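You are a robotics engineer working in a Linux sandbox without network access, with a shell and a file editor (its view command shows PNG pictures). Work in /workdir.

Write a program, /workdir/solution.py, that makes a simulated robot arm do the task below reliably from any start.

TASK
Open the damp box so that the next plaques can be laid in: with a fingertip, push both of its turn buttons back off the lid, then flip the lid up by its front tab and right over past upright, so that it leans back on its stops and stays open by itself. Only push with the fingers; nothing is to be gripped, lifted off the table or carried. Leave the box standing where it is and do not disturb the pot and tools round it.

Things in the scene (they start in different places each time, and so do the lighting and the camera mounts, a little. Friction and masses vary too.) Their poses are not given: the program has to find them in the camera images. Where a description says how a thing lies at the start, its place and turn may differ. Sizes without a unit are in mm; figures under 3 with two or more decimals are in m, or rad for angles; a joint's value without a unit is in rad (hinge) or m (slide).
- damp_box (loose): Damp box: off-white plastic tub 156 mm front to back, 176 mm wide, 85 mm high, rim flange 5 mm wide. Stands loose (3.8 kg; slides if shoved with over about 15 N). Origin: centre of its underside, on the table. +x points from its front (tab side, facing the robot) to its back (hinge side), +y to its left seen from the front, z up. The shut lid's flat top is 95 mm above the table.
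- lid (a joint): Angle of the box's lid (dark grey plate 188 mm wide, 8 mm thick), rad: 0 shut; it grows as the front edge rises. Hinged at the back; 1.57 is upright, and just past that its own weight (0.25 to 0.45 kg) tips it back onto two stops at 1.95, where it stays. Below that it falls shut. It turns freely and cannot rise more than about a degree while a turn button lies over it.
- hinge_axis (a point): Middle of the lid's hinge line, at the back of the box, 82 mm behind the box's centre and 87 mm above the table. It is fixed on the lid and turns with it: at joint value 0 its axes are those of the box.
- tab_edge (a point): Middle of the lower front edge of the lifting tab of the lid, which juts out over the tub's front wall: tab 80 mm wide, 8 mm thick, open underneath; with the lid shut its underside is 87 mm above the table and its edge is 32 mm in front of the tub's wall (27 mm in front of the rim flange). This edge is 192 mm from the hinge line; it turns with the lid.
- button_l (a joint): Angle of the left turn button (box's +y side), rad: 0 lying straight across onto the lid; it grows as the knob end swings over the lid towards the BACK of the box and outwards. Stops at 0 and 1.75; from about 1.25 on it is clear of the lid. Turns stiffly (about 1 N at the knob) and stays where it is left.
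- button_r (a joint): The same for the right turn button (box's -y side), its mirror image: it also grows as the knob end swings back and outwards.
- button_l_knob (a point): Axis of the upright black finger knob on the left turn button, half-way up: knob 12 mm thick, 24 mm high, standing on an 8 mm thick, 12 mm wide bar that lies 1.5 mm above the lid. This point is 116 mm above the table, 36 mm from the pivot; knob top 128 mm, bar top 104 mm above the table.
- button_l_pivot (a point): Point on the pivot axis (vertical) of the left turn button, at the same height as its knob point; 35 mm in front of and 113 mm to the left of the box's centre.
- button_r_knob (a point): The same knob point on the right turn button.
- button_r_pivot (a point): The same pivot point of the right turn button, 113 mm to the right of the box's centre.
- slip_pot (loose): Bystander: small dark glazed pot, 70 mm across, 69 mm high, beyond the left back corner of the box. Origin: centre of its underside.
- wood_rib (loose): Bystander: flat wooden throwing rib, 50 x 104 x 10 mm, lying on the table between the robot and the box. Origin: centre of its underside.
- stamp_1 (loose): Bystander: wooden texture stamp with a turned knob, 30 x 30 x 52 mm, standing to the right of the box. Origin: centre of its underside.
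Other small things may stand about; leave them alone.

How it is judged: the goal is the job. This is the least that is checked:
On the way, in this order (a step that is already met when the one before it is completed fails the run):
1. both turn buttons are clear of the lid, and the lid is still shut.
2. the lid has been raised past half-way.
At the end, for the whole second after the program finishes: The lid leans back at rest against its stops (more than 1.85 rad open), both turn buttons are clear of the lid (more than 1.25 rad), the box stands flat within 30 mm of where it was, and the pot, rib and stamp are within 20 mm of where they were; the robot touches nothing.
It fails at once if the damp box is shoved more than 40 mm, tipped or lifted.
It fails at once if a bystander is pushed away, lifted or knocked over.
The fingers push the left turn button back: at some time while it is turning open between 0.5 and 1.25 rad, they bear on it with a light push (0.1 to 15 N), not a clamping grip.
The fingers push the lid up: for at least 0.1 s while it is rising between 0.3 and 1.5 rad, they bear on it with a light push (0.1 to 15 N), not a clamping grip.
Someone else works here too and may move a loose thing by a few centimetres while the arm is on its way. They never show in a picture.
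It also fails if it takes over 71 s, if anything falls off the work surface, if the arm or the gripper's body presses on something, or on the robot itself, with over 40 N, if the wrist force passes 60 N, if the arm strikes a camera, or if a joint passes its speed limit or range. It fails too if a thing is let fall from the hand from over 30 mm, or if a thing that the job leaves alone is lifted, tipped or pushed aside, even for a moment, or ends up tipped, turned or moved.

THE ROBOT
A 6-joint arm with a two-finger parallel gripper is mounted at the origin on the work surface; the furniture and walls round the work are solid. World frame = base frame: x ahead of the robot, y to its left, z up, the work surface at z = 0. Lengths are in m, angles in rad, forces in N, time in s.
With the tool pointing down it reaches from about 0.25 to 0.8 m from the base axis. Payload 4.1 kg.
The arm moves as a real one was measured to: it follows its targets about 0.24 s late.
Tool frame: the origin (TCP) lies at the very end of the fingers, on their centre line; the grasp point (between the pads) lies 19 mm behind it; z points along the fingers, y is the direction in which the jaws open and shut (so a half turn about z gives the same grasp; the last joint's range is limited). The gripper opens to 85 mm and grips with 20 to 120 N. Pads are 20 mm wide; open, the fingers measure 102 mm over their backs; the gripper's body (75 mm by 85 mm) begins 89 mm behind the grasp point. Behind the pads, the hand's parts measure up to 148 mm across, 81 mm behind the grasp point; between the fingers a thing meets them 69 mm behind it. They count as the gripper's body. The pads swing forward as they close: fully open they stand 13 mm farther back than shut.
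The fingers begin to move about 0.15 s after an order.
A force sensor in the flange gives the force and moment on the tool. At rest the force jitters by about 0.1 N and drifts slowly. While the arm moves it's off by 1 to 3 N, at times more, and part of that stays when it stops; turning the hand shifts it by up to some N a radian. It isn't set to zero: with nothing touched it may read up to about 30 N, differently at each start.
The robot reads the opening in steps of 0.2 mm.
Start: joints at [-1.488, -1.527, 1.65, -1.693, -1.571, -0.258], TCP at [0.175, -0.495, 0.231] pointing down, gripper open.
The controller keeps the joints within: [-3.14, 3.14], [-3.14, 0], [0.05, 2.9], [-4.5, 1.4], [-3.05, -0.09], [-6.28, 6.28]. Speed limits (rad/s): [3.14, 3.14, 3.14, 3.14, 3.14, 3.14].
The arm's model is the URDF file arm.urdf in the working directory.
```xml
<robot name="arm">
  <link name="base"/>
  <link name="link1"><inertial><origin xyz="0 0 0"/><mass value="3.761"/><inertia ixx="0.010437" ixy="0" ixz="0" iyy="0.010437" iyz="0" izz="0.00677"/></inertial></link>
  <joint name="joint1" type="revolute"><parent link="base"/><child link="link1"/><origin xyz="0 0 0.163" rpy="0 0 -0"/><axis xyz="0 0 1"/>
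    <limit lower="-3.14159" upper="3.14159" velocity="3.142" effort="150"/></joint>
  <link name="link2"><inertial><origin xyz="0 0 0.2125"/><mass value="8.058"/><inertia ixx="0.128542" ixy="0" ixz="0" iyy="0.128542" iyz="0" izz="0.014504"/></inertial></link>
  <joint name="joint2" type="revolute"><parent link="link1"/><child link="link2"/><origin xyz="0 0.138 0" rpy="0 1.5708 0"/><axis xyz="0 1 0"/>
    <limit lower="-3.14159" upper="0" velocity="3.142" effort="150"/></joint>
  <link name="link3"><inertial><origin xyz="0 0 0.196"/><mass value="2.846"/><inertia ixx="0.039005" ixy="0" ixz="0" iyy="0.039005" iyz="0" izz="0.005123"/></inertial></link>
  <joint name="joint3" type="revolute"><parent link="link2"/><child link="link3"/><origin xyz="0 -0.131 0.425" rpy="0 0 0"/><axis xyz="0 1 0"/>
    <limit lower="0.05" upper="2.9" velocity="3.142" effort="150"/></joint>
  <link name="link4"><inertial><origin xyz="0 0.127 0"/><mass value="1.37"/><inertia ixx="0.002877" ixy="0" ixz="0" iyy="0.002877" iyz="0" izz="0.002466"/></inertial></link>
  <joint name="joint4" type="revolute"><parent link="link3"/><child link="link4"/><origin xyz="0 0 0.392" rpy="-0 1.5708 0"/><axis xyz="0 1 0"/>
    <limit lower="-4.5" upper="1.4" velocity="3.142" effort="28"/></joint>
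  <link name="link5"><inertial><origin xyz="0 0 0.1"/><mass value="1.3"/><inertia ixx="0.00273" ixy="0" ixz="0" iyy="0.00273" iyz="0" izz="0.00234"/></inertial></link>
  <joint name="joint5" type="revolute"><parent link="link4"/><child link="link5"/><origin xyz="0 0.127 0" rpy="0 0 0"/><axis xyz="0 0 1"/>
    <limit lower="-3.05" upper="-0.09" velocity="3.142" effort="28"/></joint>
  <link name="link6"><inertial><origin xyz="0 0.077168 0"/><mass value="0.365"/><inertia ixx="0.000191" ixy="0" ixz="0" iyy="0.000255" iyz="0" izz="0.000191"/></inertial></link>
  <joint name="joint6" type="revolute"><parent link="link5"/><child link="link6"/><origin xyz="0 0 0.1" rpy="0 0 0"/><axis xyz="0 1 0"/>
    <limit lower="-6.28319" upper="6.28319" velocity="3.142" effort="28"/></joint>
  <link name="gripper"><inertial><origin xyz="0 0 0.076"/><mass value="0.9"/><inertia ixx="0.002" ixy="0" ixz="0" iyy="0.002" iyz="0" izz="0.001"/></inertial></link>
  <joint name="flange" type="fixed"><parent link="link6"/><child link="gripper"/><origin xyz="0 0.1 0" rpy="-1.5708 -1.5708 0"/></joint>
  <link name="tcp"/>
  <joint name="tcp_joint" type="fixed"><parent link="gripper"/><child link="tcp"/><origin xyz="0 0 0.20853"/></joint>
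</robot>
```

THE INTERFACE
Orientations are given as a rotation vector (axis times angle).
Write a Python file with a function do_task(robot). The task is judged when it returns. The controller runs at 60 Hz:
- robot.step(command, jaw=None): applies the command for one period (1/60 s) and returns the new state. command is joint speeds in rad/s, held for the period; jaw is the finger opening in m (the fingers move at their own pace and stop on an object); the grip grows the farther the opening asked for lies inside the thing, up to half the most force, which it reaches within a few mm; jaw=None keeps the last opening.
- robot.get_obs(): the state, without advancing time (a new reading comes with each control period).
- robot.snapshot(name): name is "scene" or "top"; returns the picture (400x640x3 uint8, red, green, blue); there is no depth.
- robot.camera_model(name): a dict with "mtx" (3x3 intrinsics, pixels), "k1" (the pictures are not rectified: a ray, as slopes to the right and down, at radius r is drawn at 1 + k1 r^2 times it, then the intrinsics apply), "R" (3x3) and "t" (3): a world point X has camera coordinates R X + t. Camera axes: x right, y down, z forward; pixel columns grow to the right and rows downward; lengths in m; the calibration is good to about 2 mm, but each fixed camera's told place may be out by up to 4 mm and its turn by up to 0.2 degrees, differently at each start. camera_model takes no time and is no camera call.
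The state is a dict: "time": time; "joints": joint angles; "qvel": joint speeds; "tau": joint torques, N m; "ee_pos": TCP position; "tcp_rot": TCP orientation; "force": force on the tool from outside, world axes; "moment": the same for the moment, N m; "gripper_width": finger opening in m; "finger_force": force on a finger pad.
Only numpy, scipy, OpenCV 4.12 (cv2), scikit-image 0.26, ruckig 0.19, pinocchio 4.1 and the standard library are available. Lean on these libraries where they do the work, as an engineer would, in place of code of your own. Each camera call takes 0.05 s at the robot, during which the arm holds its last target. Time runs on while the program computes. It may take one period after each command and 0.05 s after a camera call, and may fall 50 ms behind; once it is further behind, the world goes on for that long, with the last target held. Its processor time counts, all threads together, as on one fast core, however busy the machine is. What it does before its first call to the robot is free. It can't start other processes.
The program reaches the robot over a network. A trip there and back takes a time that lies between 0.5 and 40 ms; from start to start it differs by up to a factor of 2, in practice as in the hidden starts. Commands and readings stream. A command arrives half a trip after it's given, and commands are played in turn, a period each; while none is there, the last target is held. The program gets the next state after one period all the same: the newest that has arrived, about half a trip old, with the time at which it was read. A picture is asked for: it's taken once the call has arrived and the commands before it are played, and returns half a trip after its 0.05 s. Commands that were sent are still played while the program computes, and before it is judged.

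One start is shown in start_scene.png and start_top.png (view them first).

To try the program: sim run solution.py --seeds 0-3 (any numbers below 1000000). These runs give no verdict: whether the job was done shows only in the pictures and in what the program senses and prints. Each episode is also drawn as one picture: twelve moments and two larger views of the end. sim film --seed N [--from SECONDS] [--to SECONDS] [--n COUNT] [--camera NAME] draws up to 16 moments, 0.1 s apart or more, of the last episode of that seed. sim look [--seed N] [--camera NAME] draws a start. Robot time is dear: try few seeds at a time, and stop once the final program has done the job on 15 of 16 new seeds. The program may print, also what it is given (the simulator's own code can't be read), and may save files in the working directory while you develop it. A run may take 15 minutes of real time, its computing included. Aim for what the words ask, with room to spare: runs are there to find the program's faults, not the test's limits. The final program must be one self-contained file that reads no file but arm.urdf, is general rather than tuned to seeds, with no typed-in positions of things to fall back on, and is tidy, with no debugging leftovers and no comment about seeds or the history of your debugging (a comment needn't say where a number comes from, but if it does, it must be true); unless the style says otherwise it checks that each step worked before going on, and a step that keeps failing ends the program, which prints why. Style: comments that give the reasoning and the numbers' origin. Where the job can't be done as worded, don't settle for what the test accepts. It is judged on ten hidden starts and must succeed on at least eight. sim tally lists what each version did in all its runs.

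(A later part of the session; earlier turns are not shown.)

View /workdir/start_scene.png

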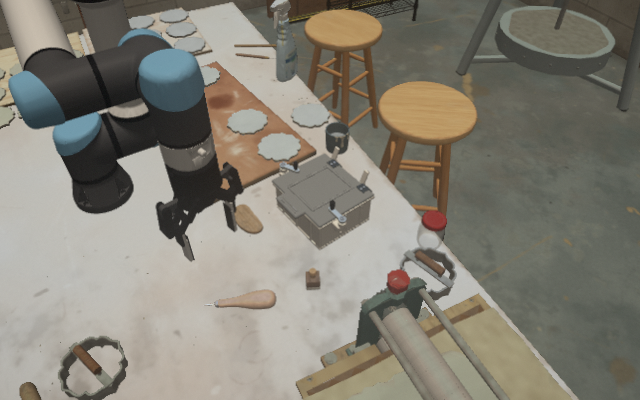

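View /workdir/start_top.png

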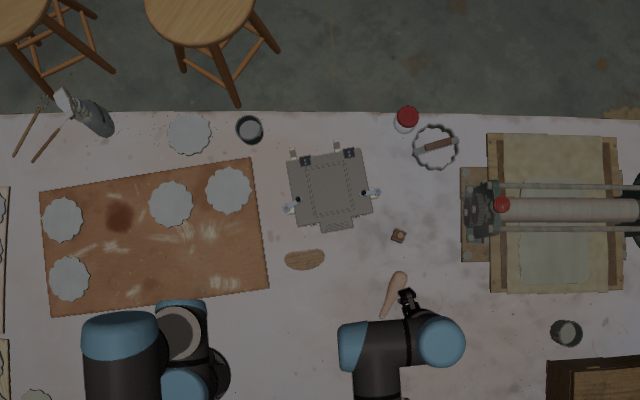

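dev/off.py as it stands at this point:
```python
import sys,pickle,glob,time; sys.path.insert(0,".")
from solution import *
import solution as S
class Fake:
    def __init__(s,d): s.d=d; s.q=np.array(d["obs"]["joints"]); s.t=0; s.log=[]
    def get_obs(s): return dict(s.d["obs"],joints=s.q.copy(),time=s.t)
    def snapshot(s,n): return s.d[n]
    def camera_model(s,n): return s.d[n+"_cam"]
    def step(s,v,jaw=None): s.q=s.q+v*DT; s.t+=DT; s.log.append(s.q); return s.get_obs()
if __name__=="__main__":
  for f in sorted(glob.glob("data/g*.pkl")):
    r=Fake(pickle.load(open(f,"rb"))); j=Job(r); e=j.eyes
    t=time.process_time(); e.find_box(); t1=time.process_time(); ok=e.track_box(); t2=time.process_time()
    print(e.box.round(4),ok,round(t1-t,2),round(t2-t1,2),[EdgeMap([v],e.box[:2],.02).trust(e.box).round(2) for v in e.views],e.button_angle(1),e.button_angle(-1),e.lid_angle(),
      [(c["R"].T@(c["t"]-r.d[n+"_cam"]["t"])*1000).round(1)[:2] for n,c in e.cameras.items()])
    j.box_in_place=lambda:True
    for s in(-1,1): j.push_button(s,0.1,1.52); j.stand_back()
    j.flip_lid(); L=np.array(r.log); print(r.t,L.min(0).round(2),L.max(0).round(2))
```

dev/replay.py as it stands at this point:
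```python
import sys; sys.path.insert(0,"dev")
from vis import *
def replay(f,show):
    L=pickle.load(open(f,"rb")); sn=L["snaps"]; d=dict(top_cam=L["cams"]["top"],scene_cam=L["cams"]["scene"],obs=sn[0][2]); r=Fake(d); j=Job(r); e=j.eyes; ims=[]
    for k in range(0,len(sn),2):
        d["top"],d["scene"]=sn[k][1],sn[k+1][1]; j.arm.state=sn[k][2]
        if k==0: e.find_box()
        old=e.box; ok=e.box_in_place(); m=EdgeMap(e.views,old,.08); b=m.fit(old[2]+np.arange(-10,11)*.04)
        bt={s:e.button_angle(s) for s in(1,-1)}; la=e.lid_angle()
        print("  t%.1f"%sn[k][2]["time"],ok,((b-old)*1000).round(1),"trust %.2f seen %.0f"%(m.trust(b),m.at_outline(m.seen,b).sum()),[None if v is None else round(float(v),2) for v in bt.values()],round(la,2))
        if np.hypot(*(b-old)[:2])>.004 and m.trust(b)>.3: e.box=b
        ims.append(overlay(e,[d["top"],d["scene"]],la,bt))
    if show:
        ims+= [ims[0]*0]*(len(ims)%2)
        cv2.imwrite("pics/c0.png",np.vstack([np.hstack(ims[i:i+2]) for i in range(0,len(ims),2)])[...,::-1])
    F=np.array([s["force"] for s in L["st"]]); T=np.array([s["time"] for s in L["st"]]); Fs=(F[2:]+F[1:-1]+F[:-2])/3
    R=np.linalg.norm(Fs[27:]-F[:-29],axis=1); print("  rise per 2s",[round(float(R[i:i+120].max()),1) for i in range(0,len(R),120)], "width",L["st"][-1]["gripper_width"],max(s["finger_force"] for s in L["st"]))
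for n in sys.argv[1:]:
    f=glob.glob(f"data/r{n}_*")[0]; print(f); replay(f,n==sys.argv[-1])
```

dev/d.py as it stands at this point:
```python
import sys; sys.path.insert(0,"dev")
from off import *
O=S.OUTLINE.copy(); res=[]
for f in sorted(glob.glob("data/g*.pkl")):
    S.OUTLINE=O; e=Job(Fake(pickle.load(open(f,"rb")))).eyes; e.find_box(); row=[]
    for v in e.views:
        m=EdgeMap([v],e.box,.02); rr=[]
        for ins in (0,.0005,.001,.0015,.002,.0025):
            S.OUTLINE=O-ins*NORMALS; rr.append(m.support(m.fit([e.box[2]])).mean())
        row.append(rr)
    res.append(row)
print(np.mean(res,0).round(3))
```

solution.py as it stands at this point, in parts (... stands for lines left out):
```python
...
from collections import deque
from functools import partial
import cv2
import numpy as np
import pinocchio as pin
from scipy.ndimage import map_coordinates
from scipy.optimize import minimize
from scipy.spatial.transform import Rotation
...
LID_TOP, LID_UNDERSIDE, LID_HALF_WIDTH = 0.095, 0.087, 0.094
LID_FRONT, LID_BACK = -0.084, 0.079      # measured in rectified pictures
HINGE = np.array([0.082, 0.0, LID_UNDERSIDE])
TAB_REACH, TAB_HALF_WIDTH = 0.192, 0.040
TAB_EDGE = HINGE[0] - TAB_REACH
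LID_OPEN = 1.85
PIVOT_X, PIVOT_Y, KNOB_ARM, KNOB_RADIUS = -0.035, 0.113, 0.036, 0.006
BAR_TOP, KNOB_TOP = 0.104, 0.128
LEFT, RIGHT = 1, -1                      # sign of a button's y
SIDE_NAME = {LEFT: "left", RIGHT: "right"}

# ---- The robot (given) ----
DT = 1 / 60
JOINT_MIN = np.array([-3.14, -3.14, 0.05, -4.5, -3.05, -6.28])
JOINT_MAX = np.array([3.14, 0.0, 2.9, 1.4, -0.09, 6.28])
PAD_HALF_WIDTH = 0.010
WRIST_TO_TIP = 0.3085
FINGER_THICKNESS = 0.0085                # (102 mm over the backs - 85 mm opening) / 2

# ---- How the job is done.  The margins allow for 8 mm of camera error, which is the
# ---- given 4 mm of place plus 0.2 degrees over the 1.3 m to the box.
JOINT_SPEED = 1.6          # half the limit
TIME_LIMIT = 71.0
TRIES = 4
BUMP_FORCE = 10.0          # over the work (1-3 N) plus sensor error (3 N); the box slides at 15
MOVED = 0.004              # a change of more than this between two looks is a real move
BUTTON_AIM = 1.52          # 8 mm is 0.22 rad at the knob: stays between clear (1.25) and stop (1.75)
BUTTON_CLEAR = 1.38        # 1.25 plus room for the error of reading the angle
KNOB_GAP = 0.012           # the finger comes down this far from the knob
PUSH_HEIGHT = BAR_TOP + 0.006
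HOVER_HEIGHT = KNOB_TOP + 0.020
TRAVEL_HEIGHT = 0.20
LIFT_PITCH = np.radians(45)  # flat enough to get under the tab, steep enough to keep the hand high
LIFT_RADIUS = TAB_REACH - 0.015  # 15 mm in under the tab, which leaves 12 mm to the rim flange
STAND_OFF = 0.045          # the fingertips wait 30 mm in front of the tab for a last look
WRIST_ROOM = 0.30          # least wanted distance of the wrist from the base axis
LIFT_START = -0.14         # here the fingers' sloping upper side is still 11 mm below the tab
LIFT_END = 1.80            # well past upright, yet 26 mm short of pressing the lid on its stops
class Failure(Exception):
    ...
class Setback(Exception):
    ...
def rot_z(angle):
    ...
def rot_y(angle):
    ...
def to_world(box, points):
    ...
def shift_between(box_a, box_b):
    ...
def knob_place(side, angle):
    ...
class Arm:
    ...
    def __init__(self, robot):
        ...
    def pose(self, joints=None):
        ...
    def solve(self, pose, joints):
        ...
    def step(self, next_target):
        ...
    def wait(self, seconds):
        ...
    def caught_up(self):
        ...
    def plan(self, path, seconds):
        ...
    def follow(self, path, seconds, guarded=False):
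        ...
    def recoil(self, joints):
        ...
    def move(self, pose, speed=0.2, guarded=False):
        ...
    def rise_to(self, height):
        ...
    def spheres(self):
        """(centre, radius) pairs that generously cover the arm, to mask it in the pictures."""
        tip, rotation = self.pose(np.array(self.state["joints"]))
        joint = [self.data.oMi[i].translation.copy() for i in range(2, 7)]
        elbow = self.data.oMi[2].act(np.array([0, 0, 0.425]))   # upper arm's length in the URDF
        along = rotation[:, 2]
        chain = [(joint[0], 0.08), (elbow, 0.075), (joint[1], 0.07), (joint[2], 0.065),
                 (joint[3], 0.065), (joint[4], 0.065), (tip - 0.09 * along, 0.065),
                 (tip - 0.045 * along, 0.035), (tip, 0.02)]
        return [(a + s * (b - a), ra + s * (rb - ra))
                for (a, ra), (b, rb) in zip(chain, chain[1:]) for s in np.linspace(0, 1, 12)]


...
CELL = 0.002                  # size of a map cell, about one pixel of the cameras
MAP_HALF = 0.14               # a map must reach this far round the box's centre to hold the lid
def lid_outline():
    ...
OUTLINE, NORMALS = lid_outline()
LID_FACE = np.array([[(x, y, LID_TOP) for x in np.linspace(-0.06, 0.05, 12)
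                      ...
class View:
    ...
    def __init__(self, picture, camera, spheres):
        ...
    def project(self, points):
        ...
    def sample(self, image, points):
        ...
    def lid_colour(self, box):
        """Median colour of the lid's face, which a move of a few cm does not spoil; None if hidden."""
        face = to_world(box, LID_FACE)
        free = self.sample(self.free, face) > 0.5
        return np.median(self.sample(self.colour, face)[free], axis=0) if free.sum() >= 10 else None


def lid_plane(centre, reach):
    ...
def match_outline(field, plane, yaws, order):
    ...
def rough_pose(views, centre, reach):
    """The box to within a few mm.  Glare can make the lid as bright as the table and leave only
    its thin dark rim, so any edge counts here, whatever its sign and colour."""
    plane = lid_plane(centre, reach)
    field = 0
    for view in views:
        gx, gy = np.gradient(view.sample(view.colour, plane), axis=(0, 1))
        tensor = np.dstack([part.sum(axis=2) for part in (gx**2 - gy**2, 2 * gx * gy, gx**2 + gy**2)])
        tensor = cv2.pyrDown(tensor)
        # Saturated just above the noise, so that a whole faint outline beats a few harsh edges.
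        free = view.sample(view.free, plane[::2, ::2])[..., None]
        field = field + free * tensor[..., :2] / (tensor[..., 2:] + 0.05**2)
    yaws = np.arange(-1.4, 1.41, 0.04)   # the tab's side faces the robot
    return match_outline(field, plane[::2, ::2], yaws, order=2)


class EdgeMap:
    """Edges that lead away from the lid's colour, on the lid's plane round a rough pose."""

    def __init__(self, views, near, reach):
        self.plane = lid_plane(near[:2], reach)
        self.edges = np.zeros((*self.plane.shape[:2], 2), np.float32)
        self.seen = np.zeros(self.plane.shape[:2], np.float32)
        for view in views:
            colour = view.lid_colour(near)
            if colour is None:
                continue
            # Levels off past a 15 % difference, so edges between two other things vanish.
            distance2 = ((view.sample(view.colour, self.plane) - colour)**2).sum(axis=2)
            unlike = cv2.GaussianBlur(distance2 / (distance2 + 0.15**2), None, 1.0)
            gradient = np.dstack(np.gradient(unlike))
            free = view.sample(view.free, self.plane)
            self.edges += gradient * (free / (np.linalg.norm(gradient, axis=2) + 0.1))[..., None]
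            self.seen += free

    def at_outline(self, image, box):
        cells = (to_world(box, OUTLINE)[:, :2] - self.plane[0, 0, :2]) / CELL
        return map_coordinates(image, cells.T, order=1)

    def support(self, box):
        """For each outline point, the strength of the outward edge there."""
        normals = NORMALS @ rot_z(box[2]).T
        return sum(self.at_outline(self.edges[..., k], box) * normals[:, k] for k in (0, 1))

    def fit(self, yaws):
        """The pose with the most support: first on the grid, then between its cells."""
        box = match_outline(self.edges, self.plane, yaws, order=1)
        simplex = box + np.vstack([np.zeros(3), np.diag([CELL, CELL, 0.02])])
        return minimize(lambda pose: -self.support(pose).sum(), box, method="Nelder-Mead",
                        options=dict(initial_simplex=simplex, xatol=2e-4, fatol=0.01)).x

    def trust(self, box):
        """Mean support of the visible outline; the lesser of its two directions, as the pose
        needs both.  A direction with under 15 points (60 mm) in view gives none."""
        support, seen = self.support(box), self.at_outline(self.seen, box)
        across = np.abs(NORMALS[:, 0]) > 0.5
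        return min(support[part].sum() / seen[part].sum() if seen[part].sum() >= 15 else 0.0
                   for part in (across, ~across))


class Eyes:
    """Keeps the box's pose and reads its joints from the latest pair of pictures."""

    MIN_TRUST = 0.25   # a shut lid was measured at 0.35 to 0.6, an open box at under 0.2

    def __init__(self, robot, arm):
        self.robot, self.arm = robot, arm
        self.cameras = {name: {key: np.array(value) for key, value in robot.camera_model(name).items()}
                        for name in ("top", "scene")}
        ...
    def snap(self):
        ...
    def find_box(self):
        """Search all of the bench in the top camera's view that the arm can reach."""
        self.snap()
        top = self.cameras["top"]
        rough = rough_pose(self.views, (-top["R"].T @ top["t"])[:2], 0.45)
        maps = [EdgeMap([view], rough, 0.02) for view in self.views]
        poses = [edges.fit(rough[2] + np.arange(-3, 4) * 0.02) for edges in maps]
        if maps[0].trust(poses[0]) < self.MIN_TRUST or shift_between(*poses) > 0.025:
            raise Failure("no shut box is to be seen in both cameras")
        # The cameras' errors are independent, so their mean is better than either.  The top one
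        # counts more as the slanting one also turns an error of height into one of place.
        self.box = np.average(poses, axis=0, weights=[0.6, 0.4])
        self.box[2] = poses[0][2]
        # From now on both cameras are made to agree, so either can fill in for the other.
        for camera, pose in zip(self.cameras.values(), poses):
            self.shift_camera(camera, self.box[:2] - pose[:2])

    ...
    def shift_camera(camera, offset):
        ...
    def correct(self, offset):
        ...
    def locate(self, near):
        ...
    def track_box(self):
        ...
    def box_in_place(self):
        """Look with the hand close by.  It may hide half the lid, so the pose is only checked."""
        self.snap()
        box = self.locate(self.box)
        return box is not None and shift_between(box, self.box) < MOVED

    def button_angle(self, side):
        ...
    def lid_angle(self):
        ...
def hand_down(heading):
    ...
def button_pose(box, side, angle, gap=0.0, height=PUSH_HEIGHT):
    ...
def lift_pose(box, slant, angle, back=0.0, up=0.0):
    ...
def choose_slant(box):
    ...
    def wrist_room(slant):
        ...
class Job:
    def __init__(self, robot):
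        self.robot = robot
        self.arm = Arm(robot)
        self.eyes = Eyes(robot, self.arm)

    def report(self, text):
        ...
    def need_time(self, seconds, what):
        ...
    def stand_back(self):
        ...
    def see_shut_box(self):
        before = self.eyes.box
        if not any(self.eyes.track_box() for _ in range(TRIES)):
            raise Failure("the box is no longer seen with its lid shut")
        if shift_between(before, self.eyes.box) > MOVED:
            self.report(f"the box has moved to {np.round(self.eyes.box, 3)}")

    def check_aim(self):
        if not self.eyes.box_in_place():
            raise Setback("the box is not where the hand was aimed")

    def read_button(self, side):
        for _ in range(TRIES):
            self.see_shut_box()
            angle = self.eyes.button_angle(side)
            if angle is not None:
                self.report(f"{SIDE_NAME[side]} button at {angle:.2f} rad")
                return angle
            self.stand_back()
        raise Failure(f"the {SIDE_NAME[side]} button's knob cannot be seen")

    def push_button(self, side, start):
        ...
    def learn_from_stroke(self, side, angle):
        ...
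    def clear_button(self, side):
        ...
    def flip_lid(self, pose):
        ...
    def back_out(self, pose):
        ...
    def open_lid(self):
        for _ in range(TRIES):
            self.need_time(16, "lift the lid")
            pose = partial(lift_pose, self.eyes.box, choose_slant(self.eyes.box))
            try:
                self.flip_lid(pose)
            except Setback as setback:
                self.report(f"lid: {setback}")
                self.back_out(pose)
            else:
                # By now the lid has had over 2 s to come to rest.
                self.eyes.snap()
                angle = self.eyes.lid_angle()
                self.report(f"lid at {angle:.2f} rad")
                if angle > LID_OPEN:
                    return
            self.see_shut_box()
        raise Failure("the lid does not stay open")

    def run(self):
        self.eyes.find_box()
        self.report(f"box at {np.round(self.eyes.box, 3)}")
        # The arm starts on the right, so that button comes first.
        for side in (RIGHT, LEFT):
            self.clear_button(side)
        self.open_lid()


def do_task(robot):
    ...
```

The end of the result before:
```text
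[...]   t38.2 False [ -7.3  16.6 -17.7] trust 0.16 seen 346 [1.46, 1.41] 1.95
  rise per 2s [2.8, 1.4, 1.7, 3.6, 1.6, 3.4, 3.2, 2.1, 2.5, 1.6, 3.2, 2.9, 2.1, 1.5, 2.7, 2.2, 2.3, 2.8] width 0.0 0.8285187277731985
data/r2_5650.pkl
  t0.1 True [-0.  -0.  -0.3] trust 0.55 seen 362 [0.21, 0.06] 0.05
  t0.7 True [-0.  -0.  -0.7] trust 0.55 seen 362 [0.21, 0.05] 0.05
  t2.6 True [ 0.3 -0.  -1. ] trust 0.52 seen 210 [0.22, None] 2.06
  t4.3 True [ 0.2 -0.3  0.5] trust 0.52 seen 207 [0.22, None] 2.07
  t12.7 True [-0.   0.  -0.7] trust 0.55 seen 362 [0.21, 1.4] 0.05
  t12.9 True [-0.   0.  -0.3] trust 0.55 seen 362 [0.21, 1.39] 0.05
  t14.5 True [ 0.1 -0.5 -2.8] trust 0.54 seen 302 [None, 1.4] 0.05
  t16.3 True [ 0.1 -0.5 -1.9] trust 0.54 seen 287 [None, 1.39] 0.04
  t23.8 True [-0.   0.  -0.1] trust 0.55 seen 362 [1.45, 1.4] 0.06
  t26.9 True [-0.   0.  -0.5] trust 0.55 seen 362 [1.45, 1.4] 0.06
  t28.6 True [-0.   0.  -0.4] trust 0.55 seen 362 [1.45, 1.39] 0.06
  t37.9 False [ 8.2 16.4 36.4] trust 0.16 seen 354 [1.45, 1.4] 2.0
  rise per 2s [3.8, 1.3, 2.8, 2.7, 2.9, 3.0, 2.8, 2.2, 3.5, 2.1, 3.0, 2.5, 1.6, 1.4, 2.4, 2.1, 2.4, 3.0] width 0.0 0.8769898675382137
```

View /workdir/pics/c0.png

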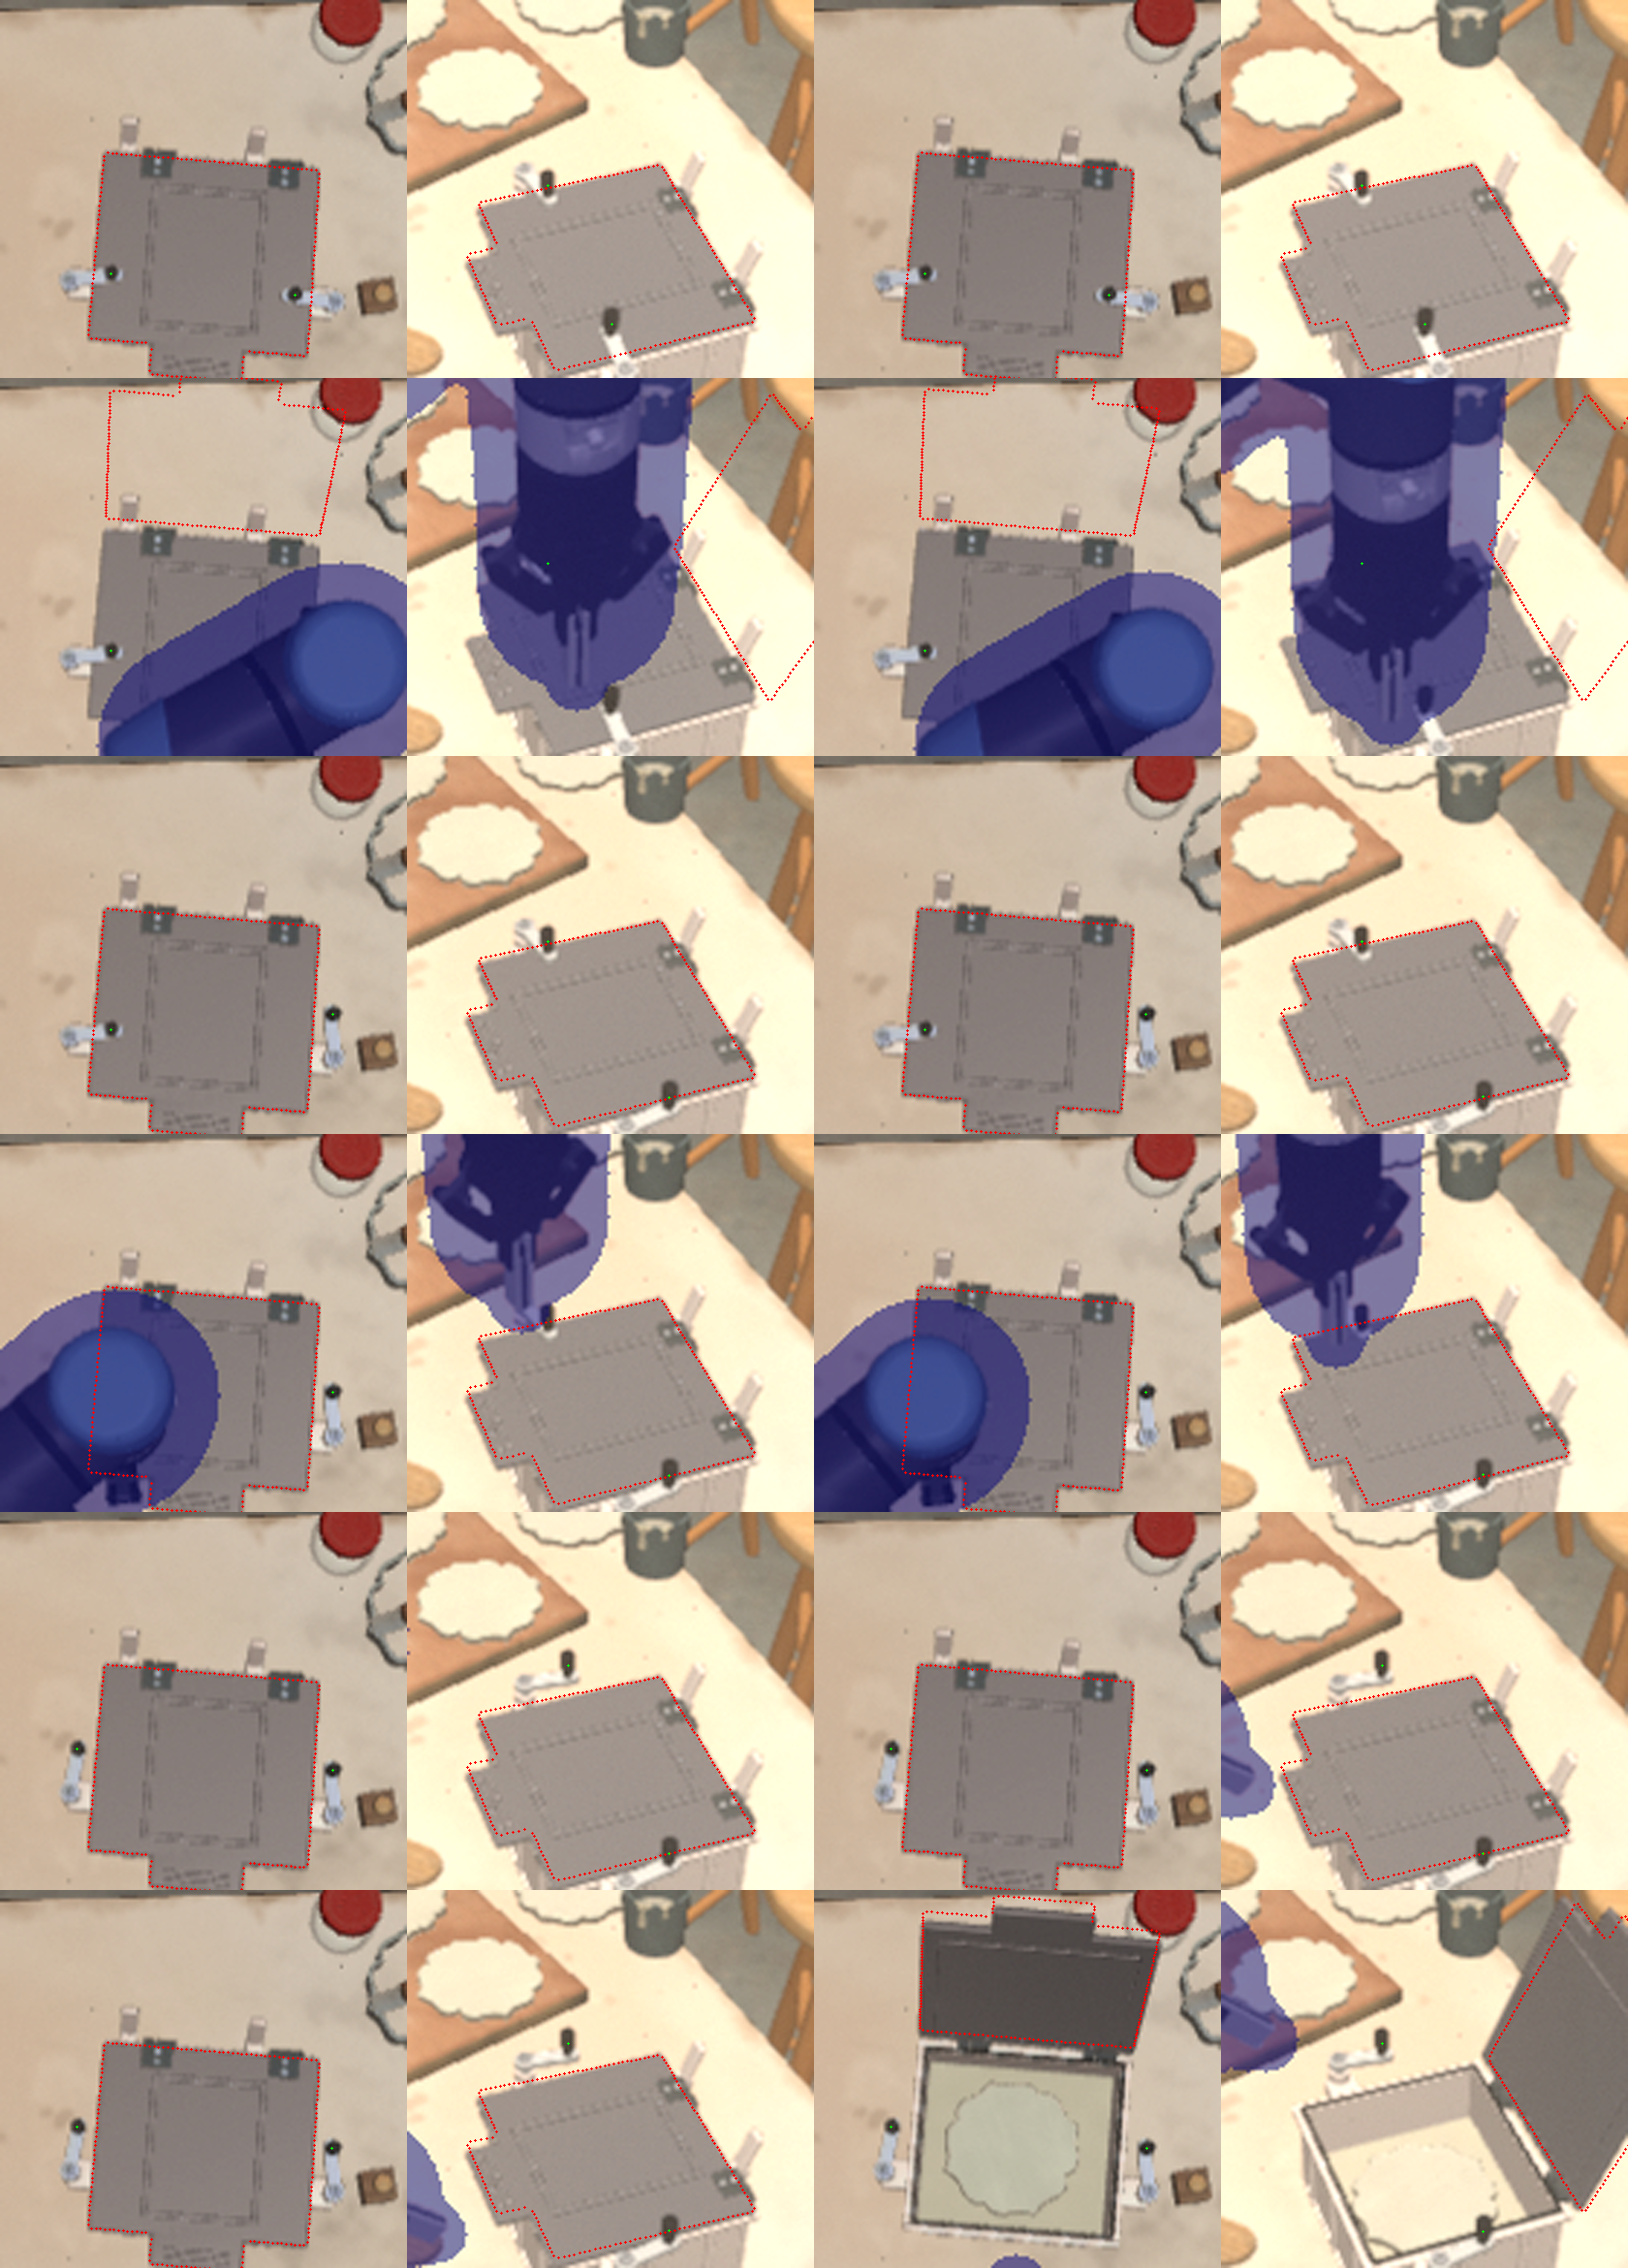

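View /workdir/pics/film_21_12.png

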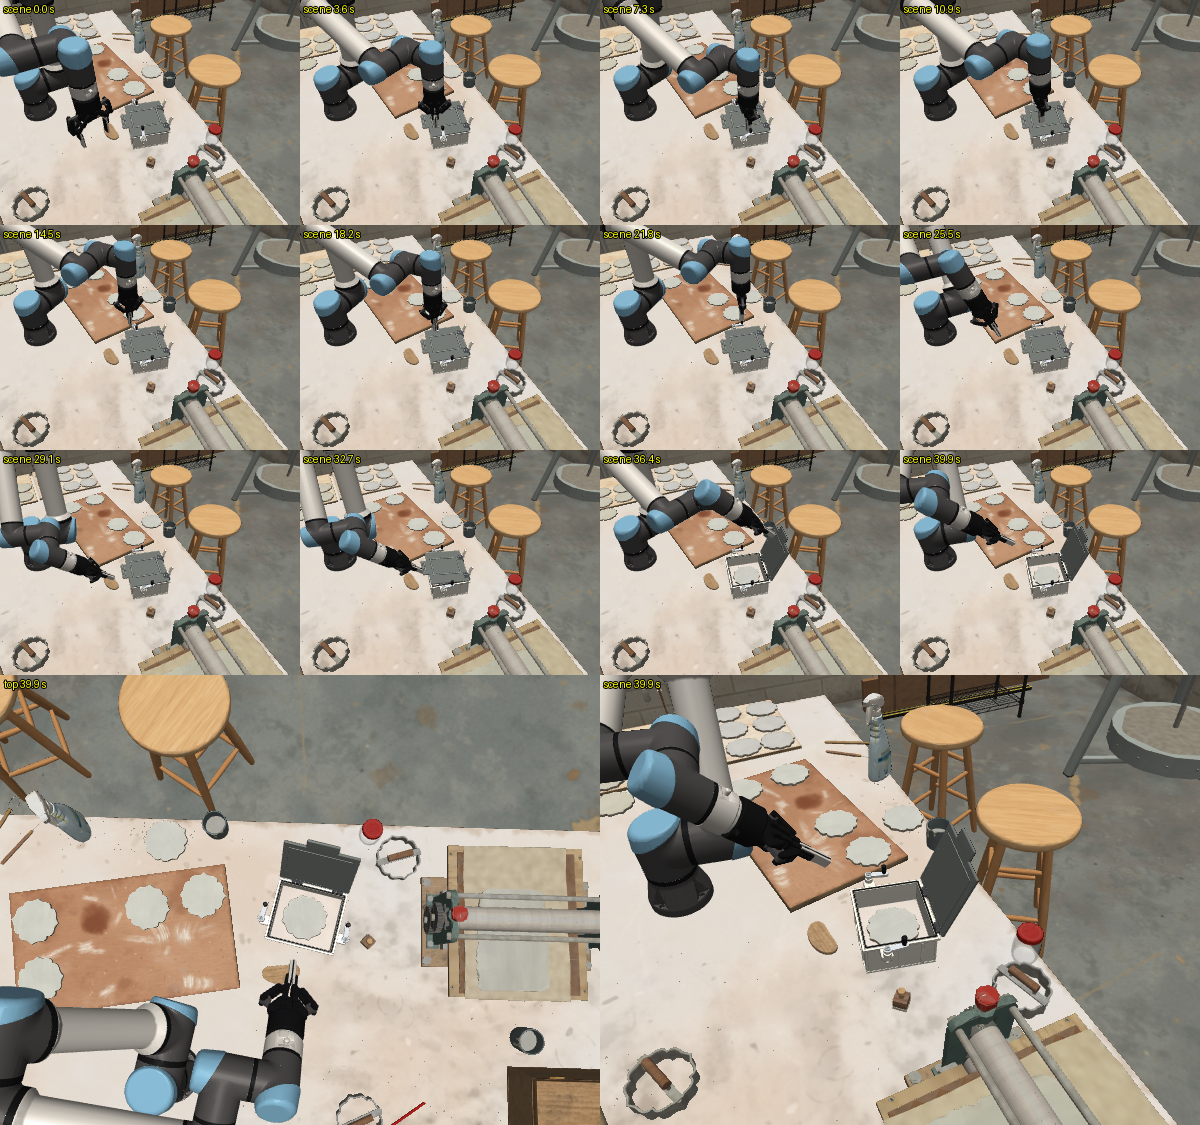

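```bash
cd /workdir; python - <<'E'
s=open("solution.py").read()
def rep(a,b):
    global s
    assert s.count(a)==1,a
    s=s.replace(a,b)
rep('''                self.eyes.snap()
                angle = self.eyes.lid_angle()
''','''                angle = 0.0 if self.eyes.box_in_place() else self.eyes.lid_angle()
''')
rep('''                # By now the lid has had over 2 s to come to rest.
''','''                # By now the lid has had over 2 s to come to rest.  Clutter behind the box could
                # pass for an open lid, so the shut one must also have gone from the pictures.
''')
rep('''"""Look with the hand close by.  It may hide half the lid, so the pose is only checked."""''','''"""Is the shut lid where it was?  The hand may hide half of it, so the pose is kept."""''')
rep("MIN_TRUST = 0.25   # a shut lid was measured at 0.35 to 0.6, an open box at under 0.2","MIN_TRUST = 0.3   # shut lids were measured at 0.4 to 0.6, open boxes at under 0.25")
rep("        if maps[0].trust(poses[0]) < self.MIN_TRUST or","        trust = np.mean([edges.trust(pose) for edges, pose in zip(maps, poses)])\n        if trust < self.MIN_TRUST or")
rep("WRIST_TO_TIP = 0.3085\nFINGER_THICKNESS = 0.0085                # (102 mm over the backs - 85 mm opening) / 2",
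"WRIST_TO_TIP = 0.3085                    # from the last joint, in the URDF\nFINGER_THICKNESS = 0.0065                # at the tip; measured by where pushed knobs come to stand")
rep("# ---- The robot (given) ----","# ---- The robot; given unless noted ----")
open("solution.py","w").write(s)
E
cat > dev/d.py <<'E'
import sys; sys.path.insert(0,"dev")
from off import *
mt=cv2.matchTemplate; acc=[]
def m(a,b,c): r=mt(a,b,c); acc.append(r); return r
cv2.matchTemplate=m
for f in sorted(glob.glob("data/g*.pkl")):
    e=Job(Fake(pickle.load(open(f,"rb")))).eyes; e.snap(); top=e.cameras["top"]; acc.clear()
    rough_pose(e.views,(-top["R"].T@top["t"])[:2],.45); M=np.max(acc,0); i,j=np.unravel_index(M.argmax(),M.shape); b=M.max()
    M[max(i-4,0):i+5,max(j-4,0):j+5]=0; k,l=np.unravel_index(M.argmax(),M.shape); print(round(b),round(M.max()),(k-i)*4,(l-j)*4)
E
python dev/d.py
cat > dev/fault.py <<'E'

_pb=Job.push_button; _ol=Job.open_lid; _n=[0]
def _push(self,side,start):
    _n[0]+=1
    if _n[0]==1: self.eyes.box=self.eyes.box+[0.03,-0.025,0.1]
    _pb(self,side,start)
def _open(self):
    self.eyes.box=self.eyes.box+[-0.025,0.03,-0.1]
    st=self.arm.step; fired=[0]
    def step(t):
        st(t); p=self.arm.state["ee_pos"]
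        if fired[0]==0 and p[2]>0.2 and np.hypot(*(p[:2]-self.eyes.box[:2]))<0.07: fired[0]=1
        if 0<fired[0]<8: fired[0]+=1; self.arm.state=dict(self.arm.state,force=self.arm.state["force"]+[0,0,-15])
    self.arm.step=step
    _ol(self)
Job.push_button=_push; Job.open_lid=_open
E
cat solution.py dev/fault.py dev/tail.py > dev/faulty.py; sim run dev/faulty.py --seeds 4
```

```text
205 112 -12 20
217 114 -12 20
231 118 -8 20
188 100 -8 20
178 99 -4 20
162 88 20 -12
206 107 4 -140
214 112 44 0
195 93 -24 0
197 101 -12 -20
198 108 -12 20
176 94 52 0
190 95 -12 20
163 103 24 -12
seed 4: ran (24.09 s, 1.43 s of it while the program computed)
  peaks (forces smoothed over 0.04 s; joint_speed as a share of its limit): {'wrist_N': 1.24, 'joint_speed': 0.29}
  printed:
      0.6 s: box at [ 0.535 -0.296  0.07 ]
      0.7 s: right button at 0.13 rad
      3.2 s: right button: the box is not where the hand was aimed
      4.8 s: the box has moved to [ 0.535 -0.296  0.074]
      4.8 s: right button at 0.12 rad
      8.1 s: right button: the box is not where the hand was aimed
     10.7 s: right button at 0.13 rad
     14.1 s: right button: the box is not where the hand was aimed
     16.8 s: right button at 0.13 rad
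     20.1 s: right button: the box is not where the hand was aimed
     22.8 s: right button at 0.13 rad
     22.8 s: giving up: the right button stays at 0.13 rad
    data/r7_7295.pkl
seed 4 drawn, picture: /workdir/pics/film_22_4.png
1 run
```

```bash
cd /workdir; python dev/replay.py 7
```

View /workdir/pics/c0.png

```text
data/r7_7295.pkl
  t0.1 True [-0.   0.   3.4] trust 0.48 seen 362 [0.24, 0.14] 0.03
  t0.6 True [-0.  -0.   3.3] trust 0.48 seen 362 [0.24, 0.14] 0.03
  t3.1 True [0.7 0.5 6.9] trust 0.54 seen 216 [0.24, None] 0.03
  t4.7 True [0.2 0.1 2.8] trust 0.46 seen 312 [0.24, 0.13] 0.03
  t6.2 True [ 0.2  0.7 11. ] trust 0.51 seen 186 [None, None] 0.03
  t7.9 False [ -1.2   1.8 -19. ] trust 0.49 seen 71 [None, None] 0.03
  t10.6 True [-0.  -0.   3.1] trust 0.48 seen 362 [0.24, 0.14] 0.03
  t12.2 True [ 0.3  0.7 12. ] trust 0.51 seen 186 [None, None] 0.03
  t14.0 True [ -1.1   1.8 -19.1] trust 0.49 seen 71 [None, None] 0.03
  t16.6 True [-0.  -0.   3.1] trust 0.48 seen 362 [0.24, 0.14] 0.03
  t18.3 True [ 0.2  0.6 10.6] trust 0.51 seen 186 [None, None] 0.03
  t20.0 True [ -1.1   1.7 -19.2] trust 0.49 seen 71 [None, None] 0.03
  t22.7 True [-0.  -0.   3.7] trust 0.48 seen 362 [0.24, 0.14] 0.03
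  rise per 2s [2.3, 3.6, 2.6, 3.1, 3.4, 1.3, 3.1, 3.3, 1.6, 3.2] width 0.0 0.0
```

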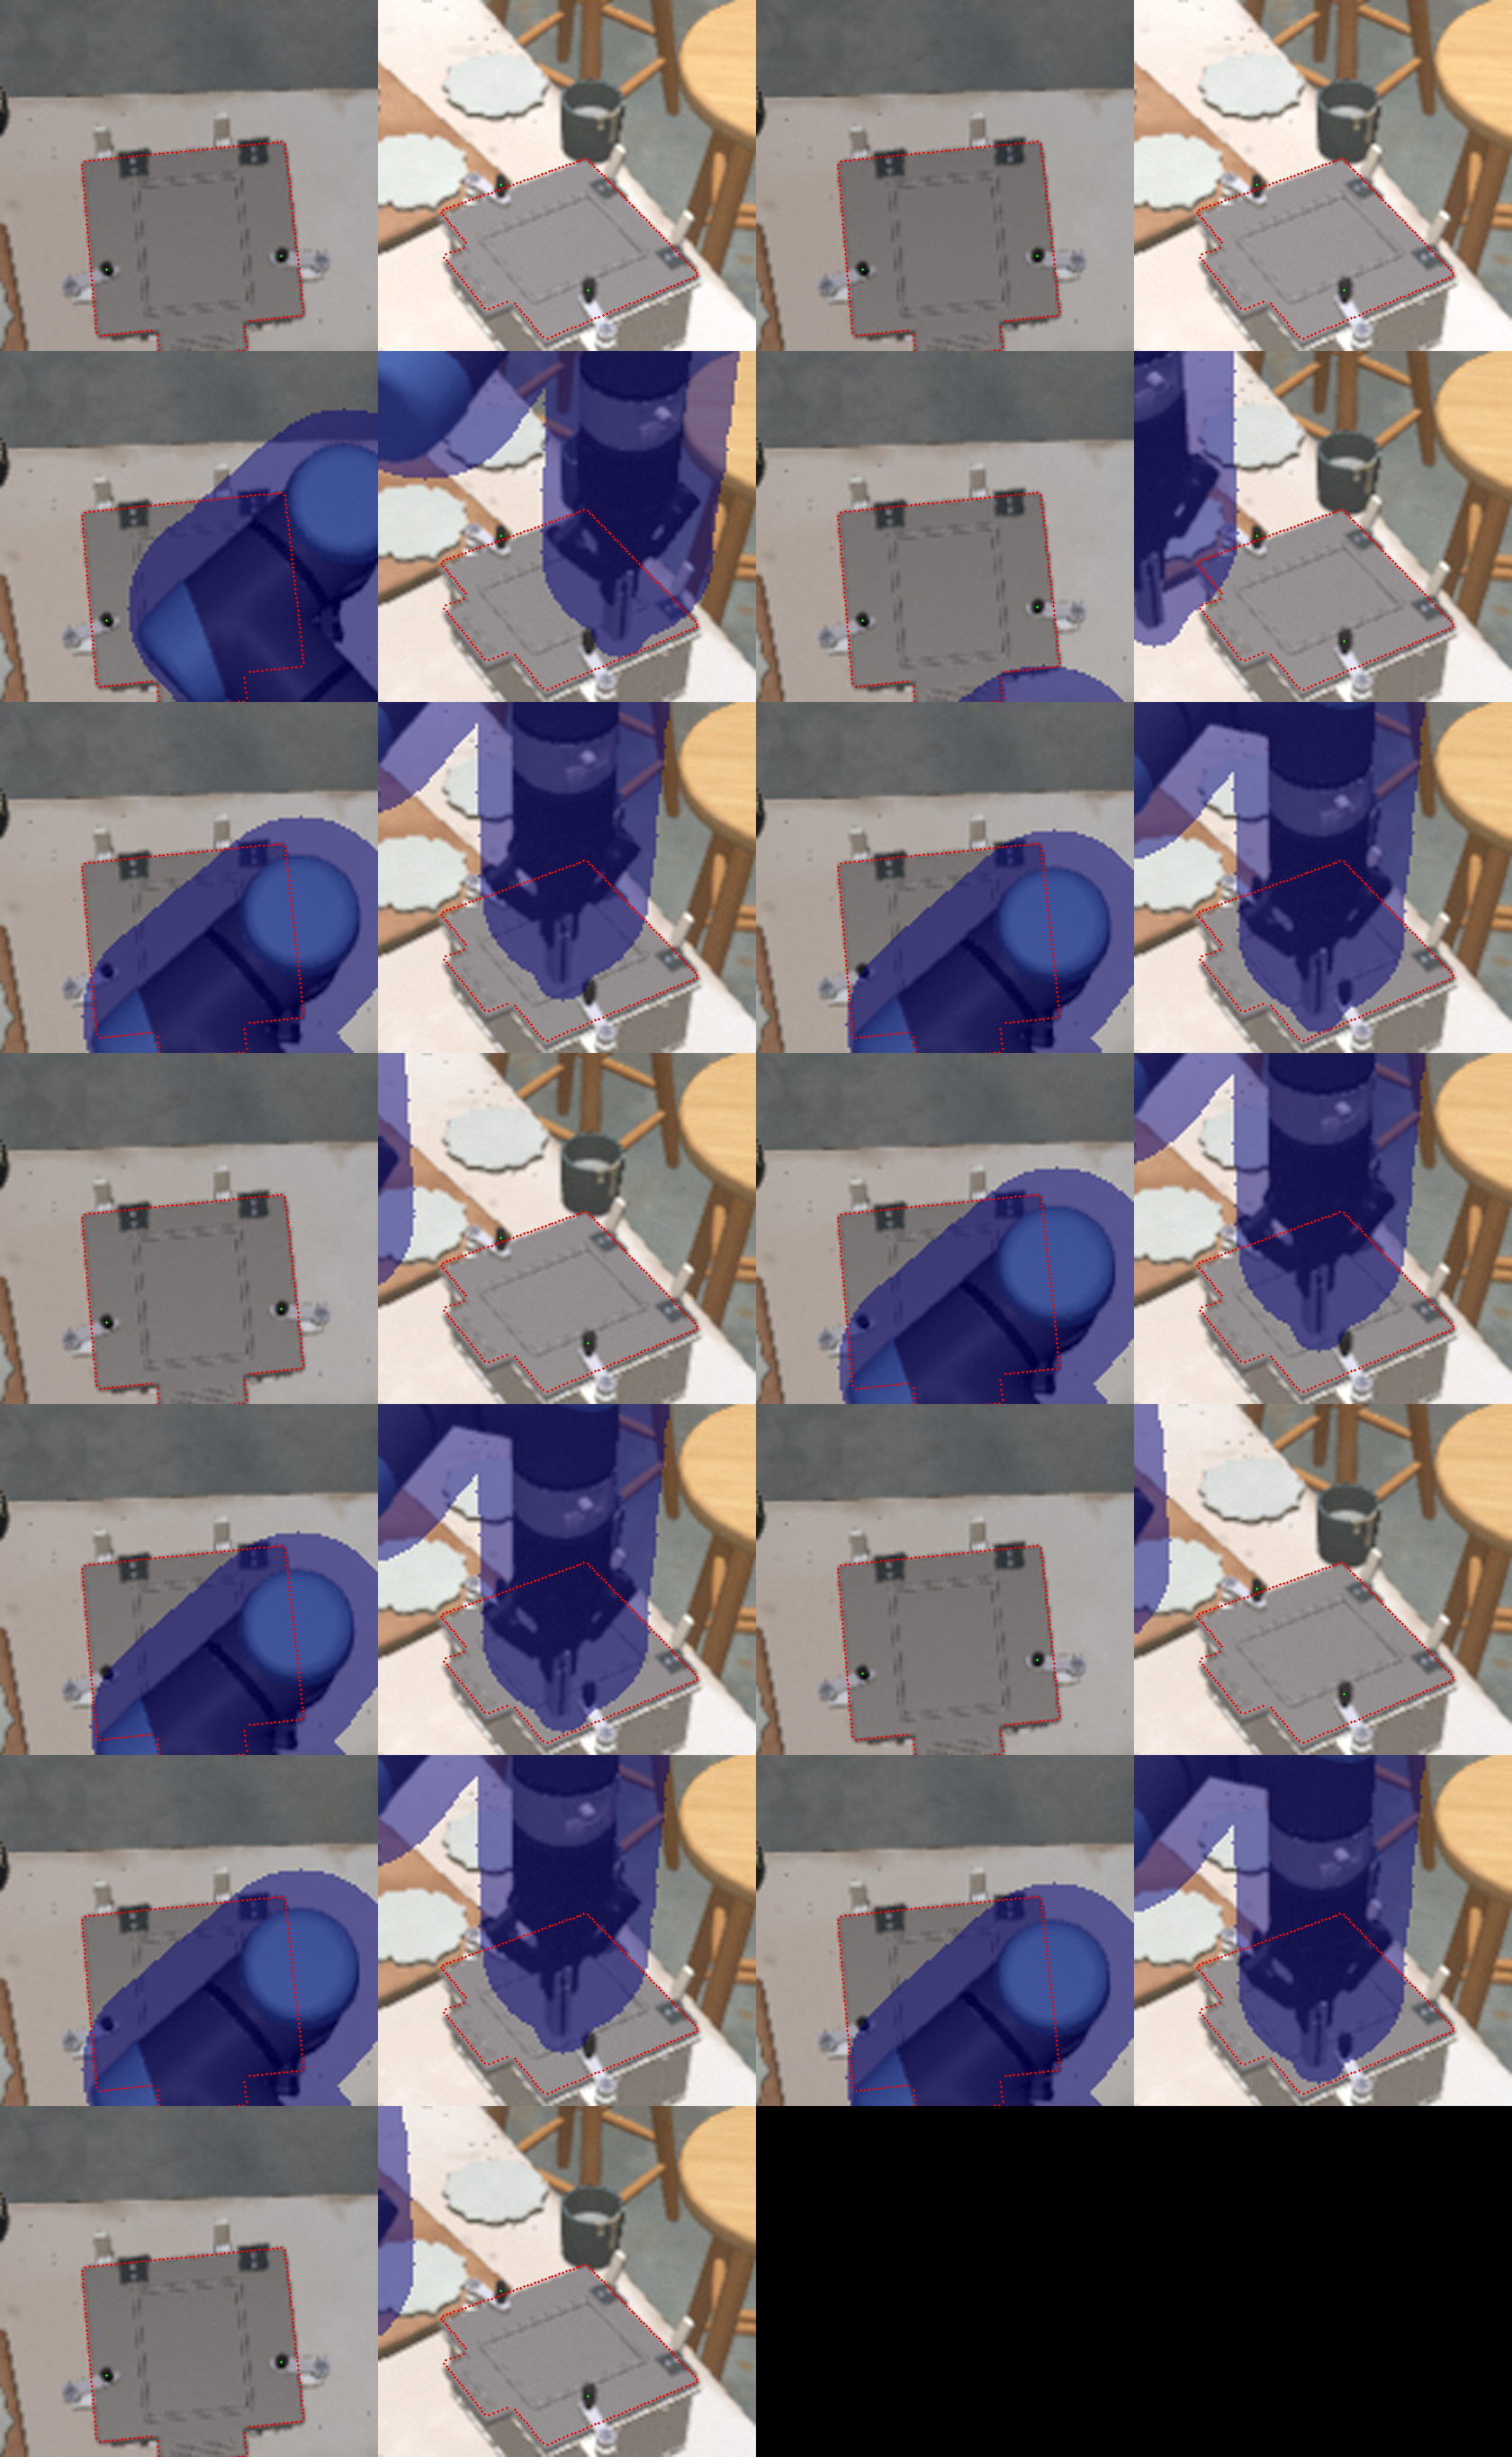

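```bash
cd /workdir; python - <<'E'
s=open("solution.py").read()
def rep(a,b):
    global s
    assert s.count(a)==1,a
    s=s.replace(a,b)
rep('''        """Median colour of the lid's face, which a move of a few cm does not spoil; None if hidden."""
        face = to_world(box, LID_FACE)
        free = self.sample(self.free, face) > 0.5
        return np.median(self.sample(self.colour, face)[free], axis=0) if free.sum() >= 10 else None
''','''        """Median colour of the lid's face, which a move of a few cm does not spoil.  While the
        arm hides half of the face, the colour that this camera last saw there stands in."""
        face = to_world(box, LID_FACE)
        free = self.sample(self.free, face) > 0.5
        if free.mean() > 0.5:
            self.camera["lid_colour"] = np.median(self.sample(self.colour, face)[free], axis=0)
        return self.camera.get("lid_colour")
''')
rep('''(joint[2], 0.065),
                 (joint[3], 0.065), (joint[4], 0.065), (tip''','''(joint[2], 0.06),
                 (joint[3], 0.055), (joint[4], 0.055), (tip - 0.17 * along, 0.05), (tip''')
rep('''(tip - 0.17 * along, 0.05), (tip - 0.09 * along, 0.065),
                 (tip - 0.045''','''(tip - 0.17 * along, 0.05),
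                 (tip - 0.095 * along, 0.065), (tip - 0.045''')
rep("MOVED = 0.004              # a change of more than this between two looks is a real move","MOVED = 0.005              # with the arm in the way, two looks differ by up to about 2 mm")
rep('''    def check_aim(self):
        if not self.eyes.box_in_place():
            raise Setback("the box is not where the hand was aimed")
''','''    def check_aim(self):
        """A last look from close by.  If it raised an alarm and a clear look then found the box
        in the same place, the hand hides too much here, and the force guard has to do."""
        if self.alarm_at is not None and shift_between(self.alarm_at, self.eyes.box) < MOVED:
            return
        if not self.eyes.box_in_place():
            self.alarm_at = self.eyes.box
            raise Setback("the box is not where the hand was aimed")
''')
rep('''        self.eyes = Eyes(robot, self.arm)
''','''        self.eyes = Eyes(robot, self.arm)
        self.alarm_at = None    # the box's pose at this step's last alarm
''')
rep('''            self.clear_button(side)
''','''            self.clear_button(side)
            self.alarm_at = None
''')
open("solution.py","w").write(s)
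E
python dev/replay.py 0 1 2 3 4 5 6 7 | grep -v rise | awk '{print}' | cut -c1-75 | awk '/data/||/False/||/seen (1|2|[0-9][0-9] )/'
cat solution.py dev/fault.py dev/tail.py > dev/faulty.py; sim run dev/faulty.py --seeds 4
```

```text
data/r0_3876.pkl
  t3.1 True [1.1 1.1 7.3] trust 0.45 seen 212 [0.33, None] 0.04
  t14.6 True [0.  0.  4.3] trust 0.54 seen 280 [None, 1.47] 0.04
  t38.1 False [ 6.2 16.2  5.7] trust 0.18 seen 349 [1.54, 1.47] 1.95
data/r1_776.pkl
  t3.2 True [0.5 2.5 0.1] trust 0.43 seen 192 [None, None] 0.06
  t38.8 False [ 10.1 -14.7  -5. ] trust 0.14 seen 348 [1.6, 1.38] 1.94
data/r2_5650.pkl
  t2.6 True [ 0.3  0.3 -0.3] trust 0.51 seen 221 [0.22, None] 2.07
  t4.3 True [ 0.5  0.5 -1.5] trust 0.49 seen 229 [0.22, None] 0.04
  t16.3 True [ 0.1 -0.5 -1.2] trust 0.54 seen 292 [None, 1.39] 0.04
  t37.9 False [ 8.2 16.4 36.4] trust 0.16 seen 354 [1.45, 1.4] 2.0
data/r3_7086.pkl
  t3.0 True [ 0.5  0.9 10. ] trust 0.42 seen 192 [None, None] 0.05
  t4.8 True [0.3 0.8 7.2] trust 0.40 seen 202 [None, None] 0.05
  t14.8 True [ 0.1 -0.1  3.8] trust 0.44 seen 290 [None, 1.45] 0.05
  t16.5 True [0.  0.1 2.9] trust 0.43 seen 277 [None, 1.45] 1.74
  t38.1 False [-21.5 -13.7   6. ] trust 0.17 seen 335 [1.54, 1.45] 1.94
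data/r4_4366.pkl
  t3.5 True [0.1 0.3 0.4] trust 0.56 seen 212 [0.07, 0.38] 0.02
  t5.2 True [ 0.   0.5 -2.6] trust 0.55 seen 221 [0.07, None] 0.02
  t16.6 True [0.1 0.  1.4] trust 0.57 seen 287 [None, 1.57] 0.02
  t39.4 False [-10.3  17.3  -8.4] trust 0.23 seen 340 [1.43, 1.57] 1.95
data/r5_9275.pkl
  t2.7 True [0.5 1.1 0.4] trust 0.53 seen 225 [0.16, None] 0.02
  t4.5 True [ 0.3  1.  -1.9] trust 0.51 seen 211 [0.16, None] 0.02
  t16.4 True [0.  0.1 3.7] trust 0.54 seen 299 [None, 1.48] 0.02
  t38.5 False [-10.8  16.2  -6.1] trust 0.19 seen 348 [1.44, 1.49] 1.94
data/r6_874.pkl
  t3.7 True [ 0.5  0.2 -1.9] trust 0.55 seen 233 [0.04, 0.37] 0.06
  t5.4 True [ 0.2 -0.1 -4.8] trust 0.55 seen 226 [0.04, None] 0.03
  t14.9 True [ 0.1 -0.2 -2.4] trust 0.57 seen 290 [0.01, 1.41] 0.06
  t16.6 True [ 0.  -0.1 -2.2] trust 0.57 seen 279 [None, 1.41] 0.06
  t38.2 False [ -7.3  16.6 -17.7] trust 0.16 seen 346 [1.46, 1.41] 1.95
data/r7_7295.pkl
  t3.1 True [0.9 1.  9.9] trust 0.48 seen 227 [0.24, None] 0.03
  t6.2 True [ 0.5  0.9 11. ] trust 0.48 seen 208 [None, None] 0.03
  t7.9 True [0.5 1.  6. ] trust 0.45 seen 214 [0.23, None] 0.03
  t12.2 True [ 0.1  0.7 10.3] trust 0.49 seen 208 [None, None] 0.03
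  t14.0 True [0.1 0.7 4.1] trust 0.46 seen 214 [0.23, None] 0.03
  t18.3 True [ 0.1  0.7 10.3] trust 0.49 seen 208 [None, None] 0.03
  t20.0 True [0.  0.7 4.7] trust 0.46 seen 214 [0.23, None] 0.03
seed 4: ran (58.81 s, 2.08 s of it while the program computed)
  peaks (forces smoothed over 0.04 s; joint_speed as a share of its limit): {'wrist_N': 12.02, 'joint_speed': 0.47}
  printed:
      0.6 s: box at [ 0.535 -0.296  0.07 ]
      0.7 s: right button at 0.13 rad
      3.2 s: right button: the box is not where the hand was aimed
      4.8 s: the box has moved to [ 0.535 -0.296  0.072]
      4.8 s: right button at 0.13 rad
     16.4 s: right button at 1.48 rad
     16.6 s: left button at 0.25 rad
     27.4 s: left button at 1.55 rad
     30.5 s: lid: the box is not where the hand was aimed
     31.6 s: the box has moved to [ 0.536 -0.298  0.072]
     39.9 s: lid: unexpected force of 13 N
     57.4 s: lid at 1.94 rad
     57.4 s: the box is open
    data/r8_7295.pkl
seed 4 drawn, picture: /workdir/pics/film_23_4.png
1 run
```

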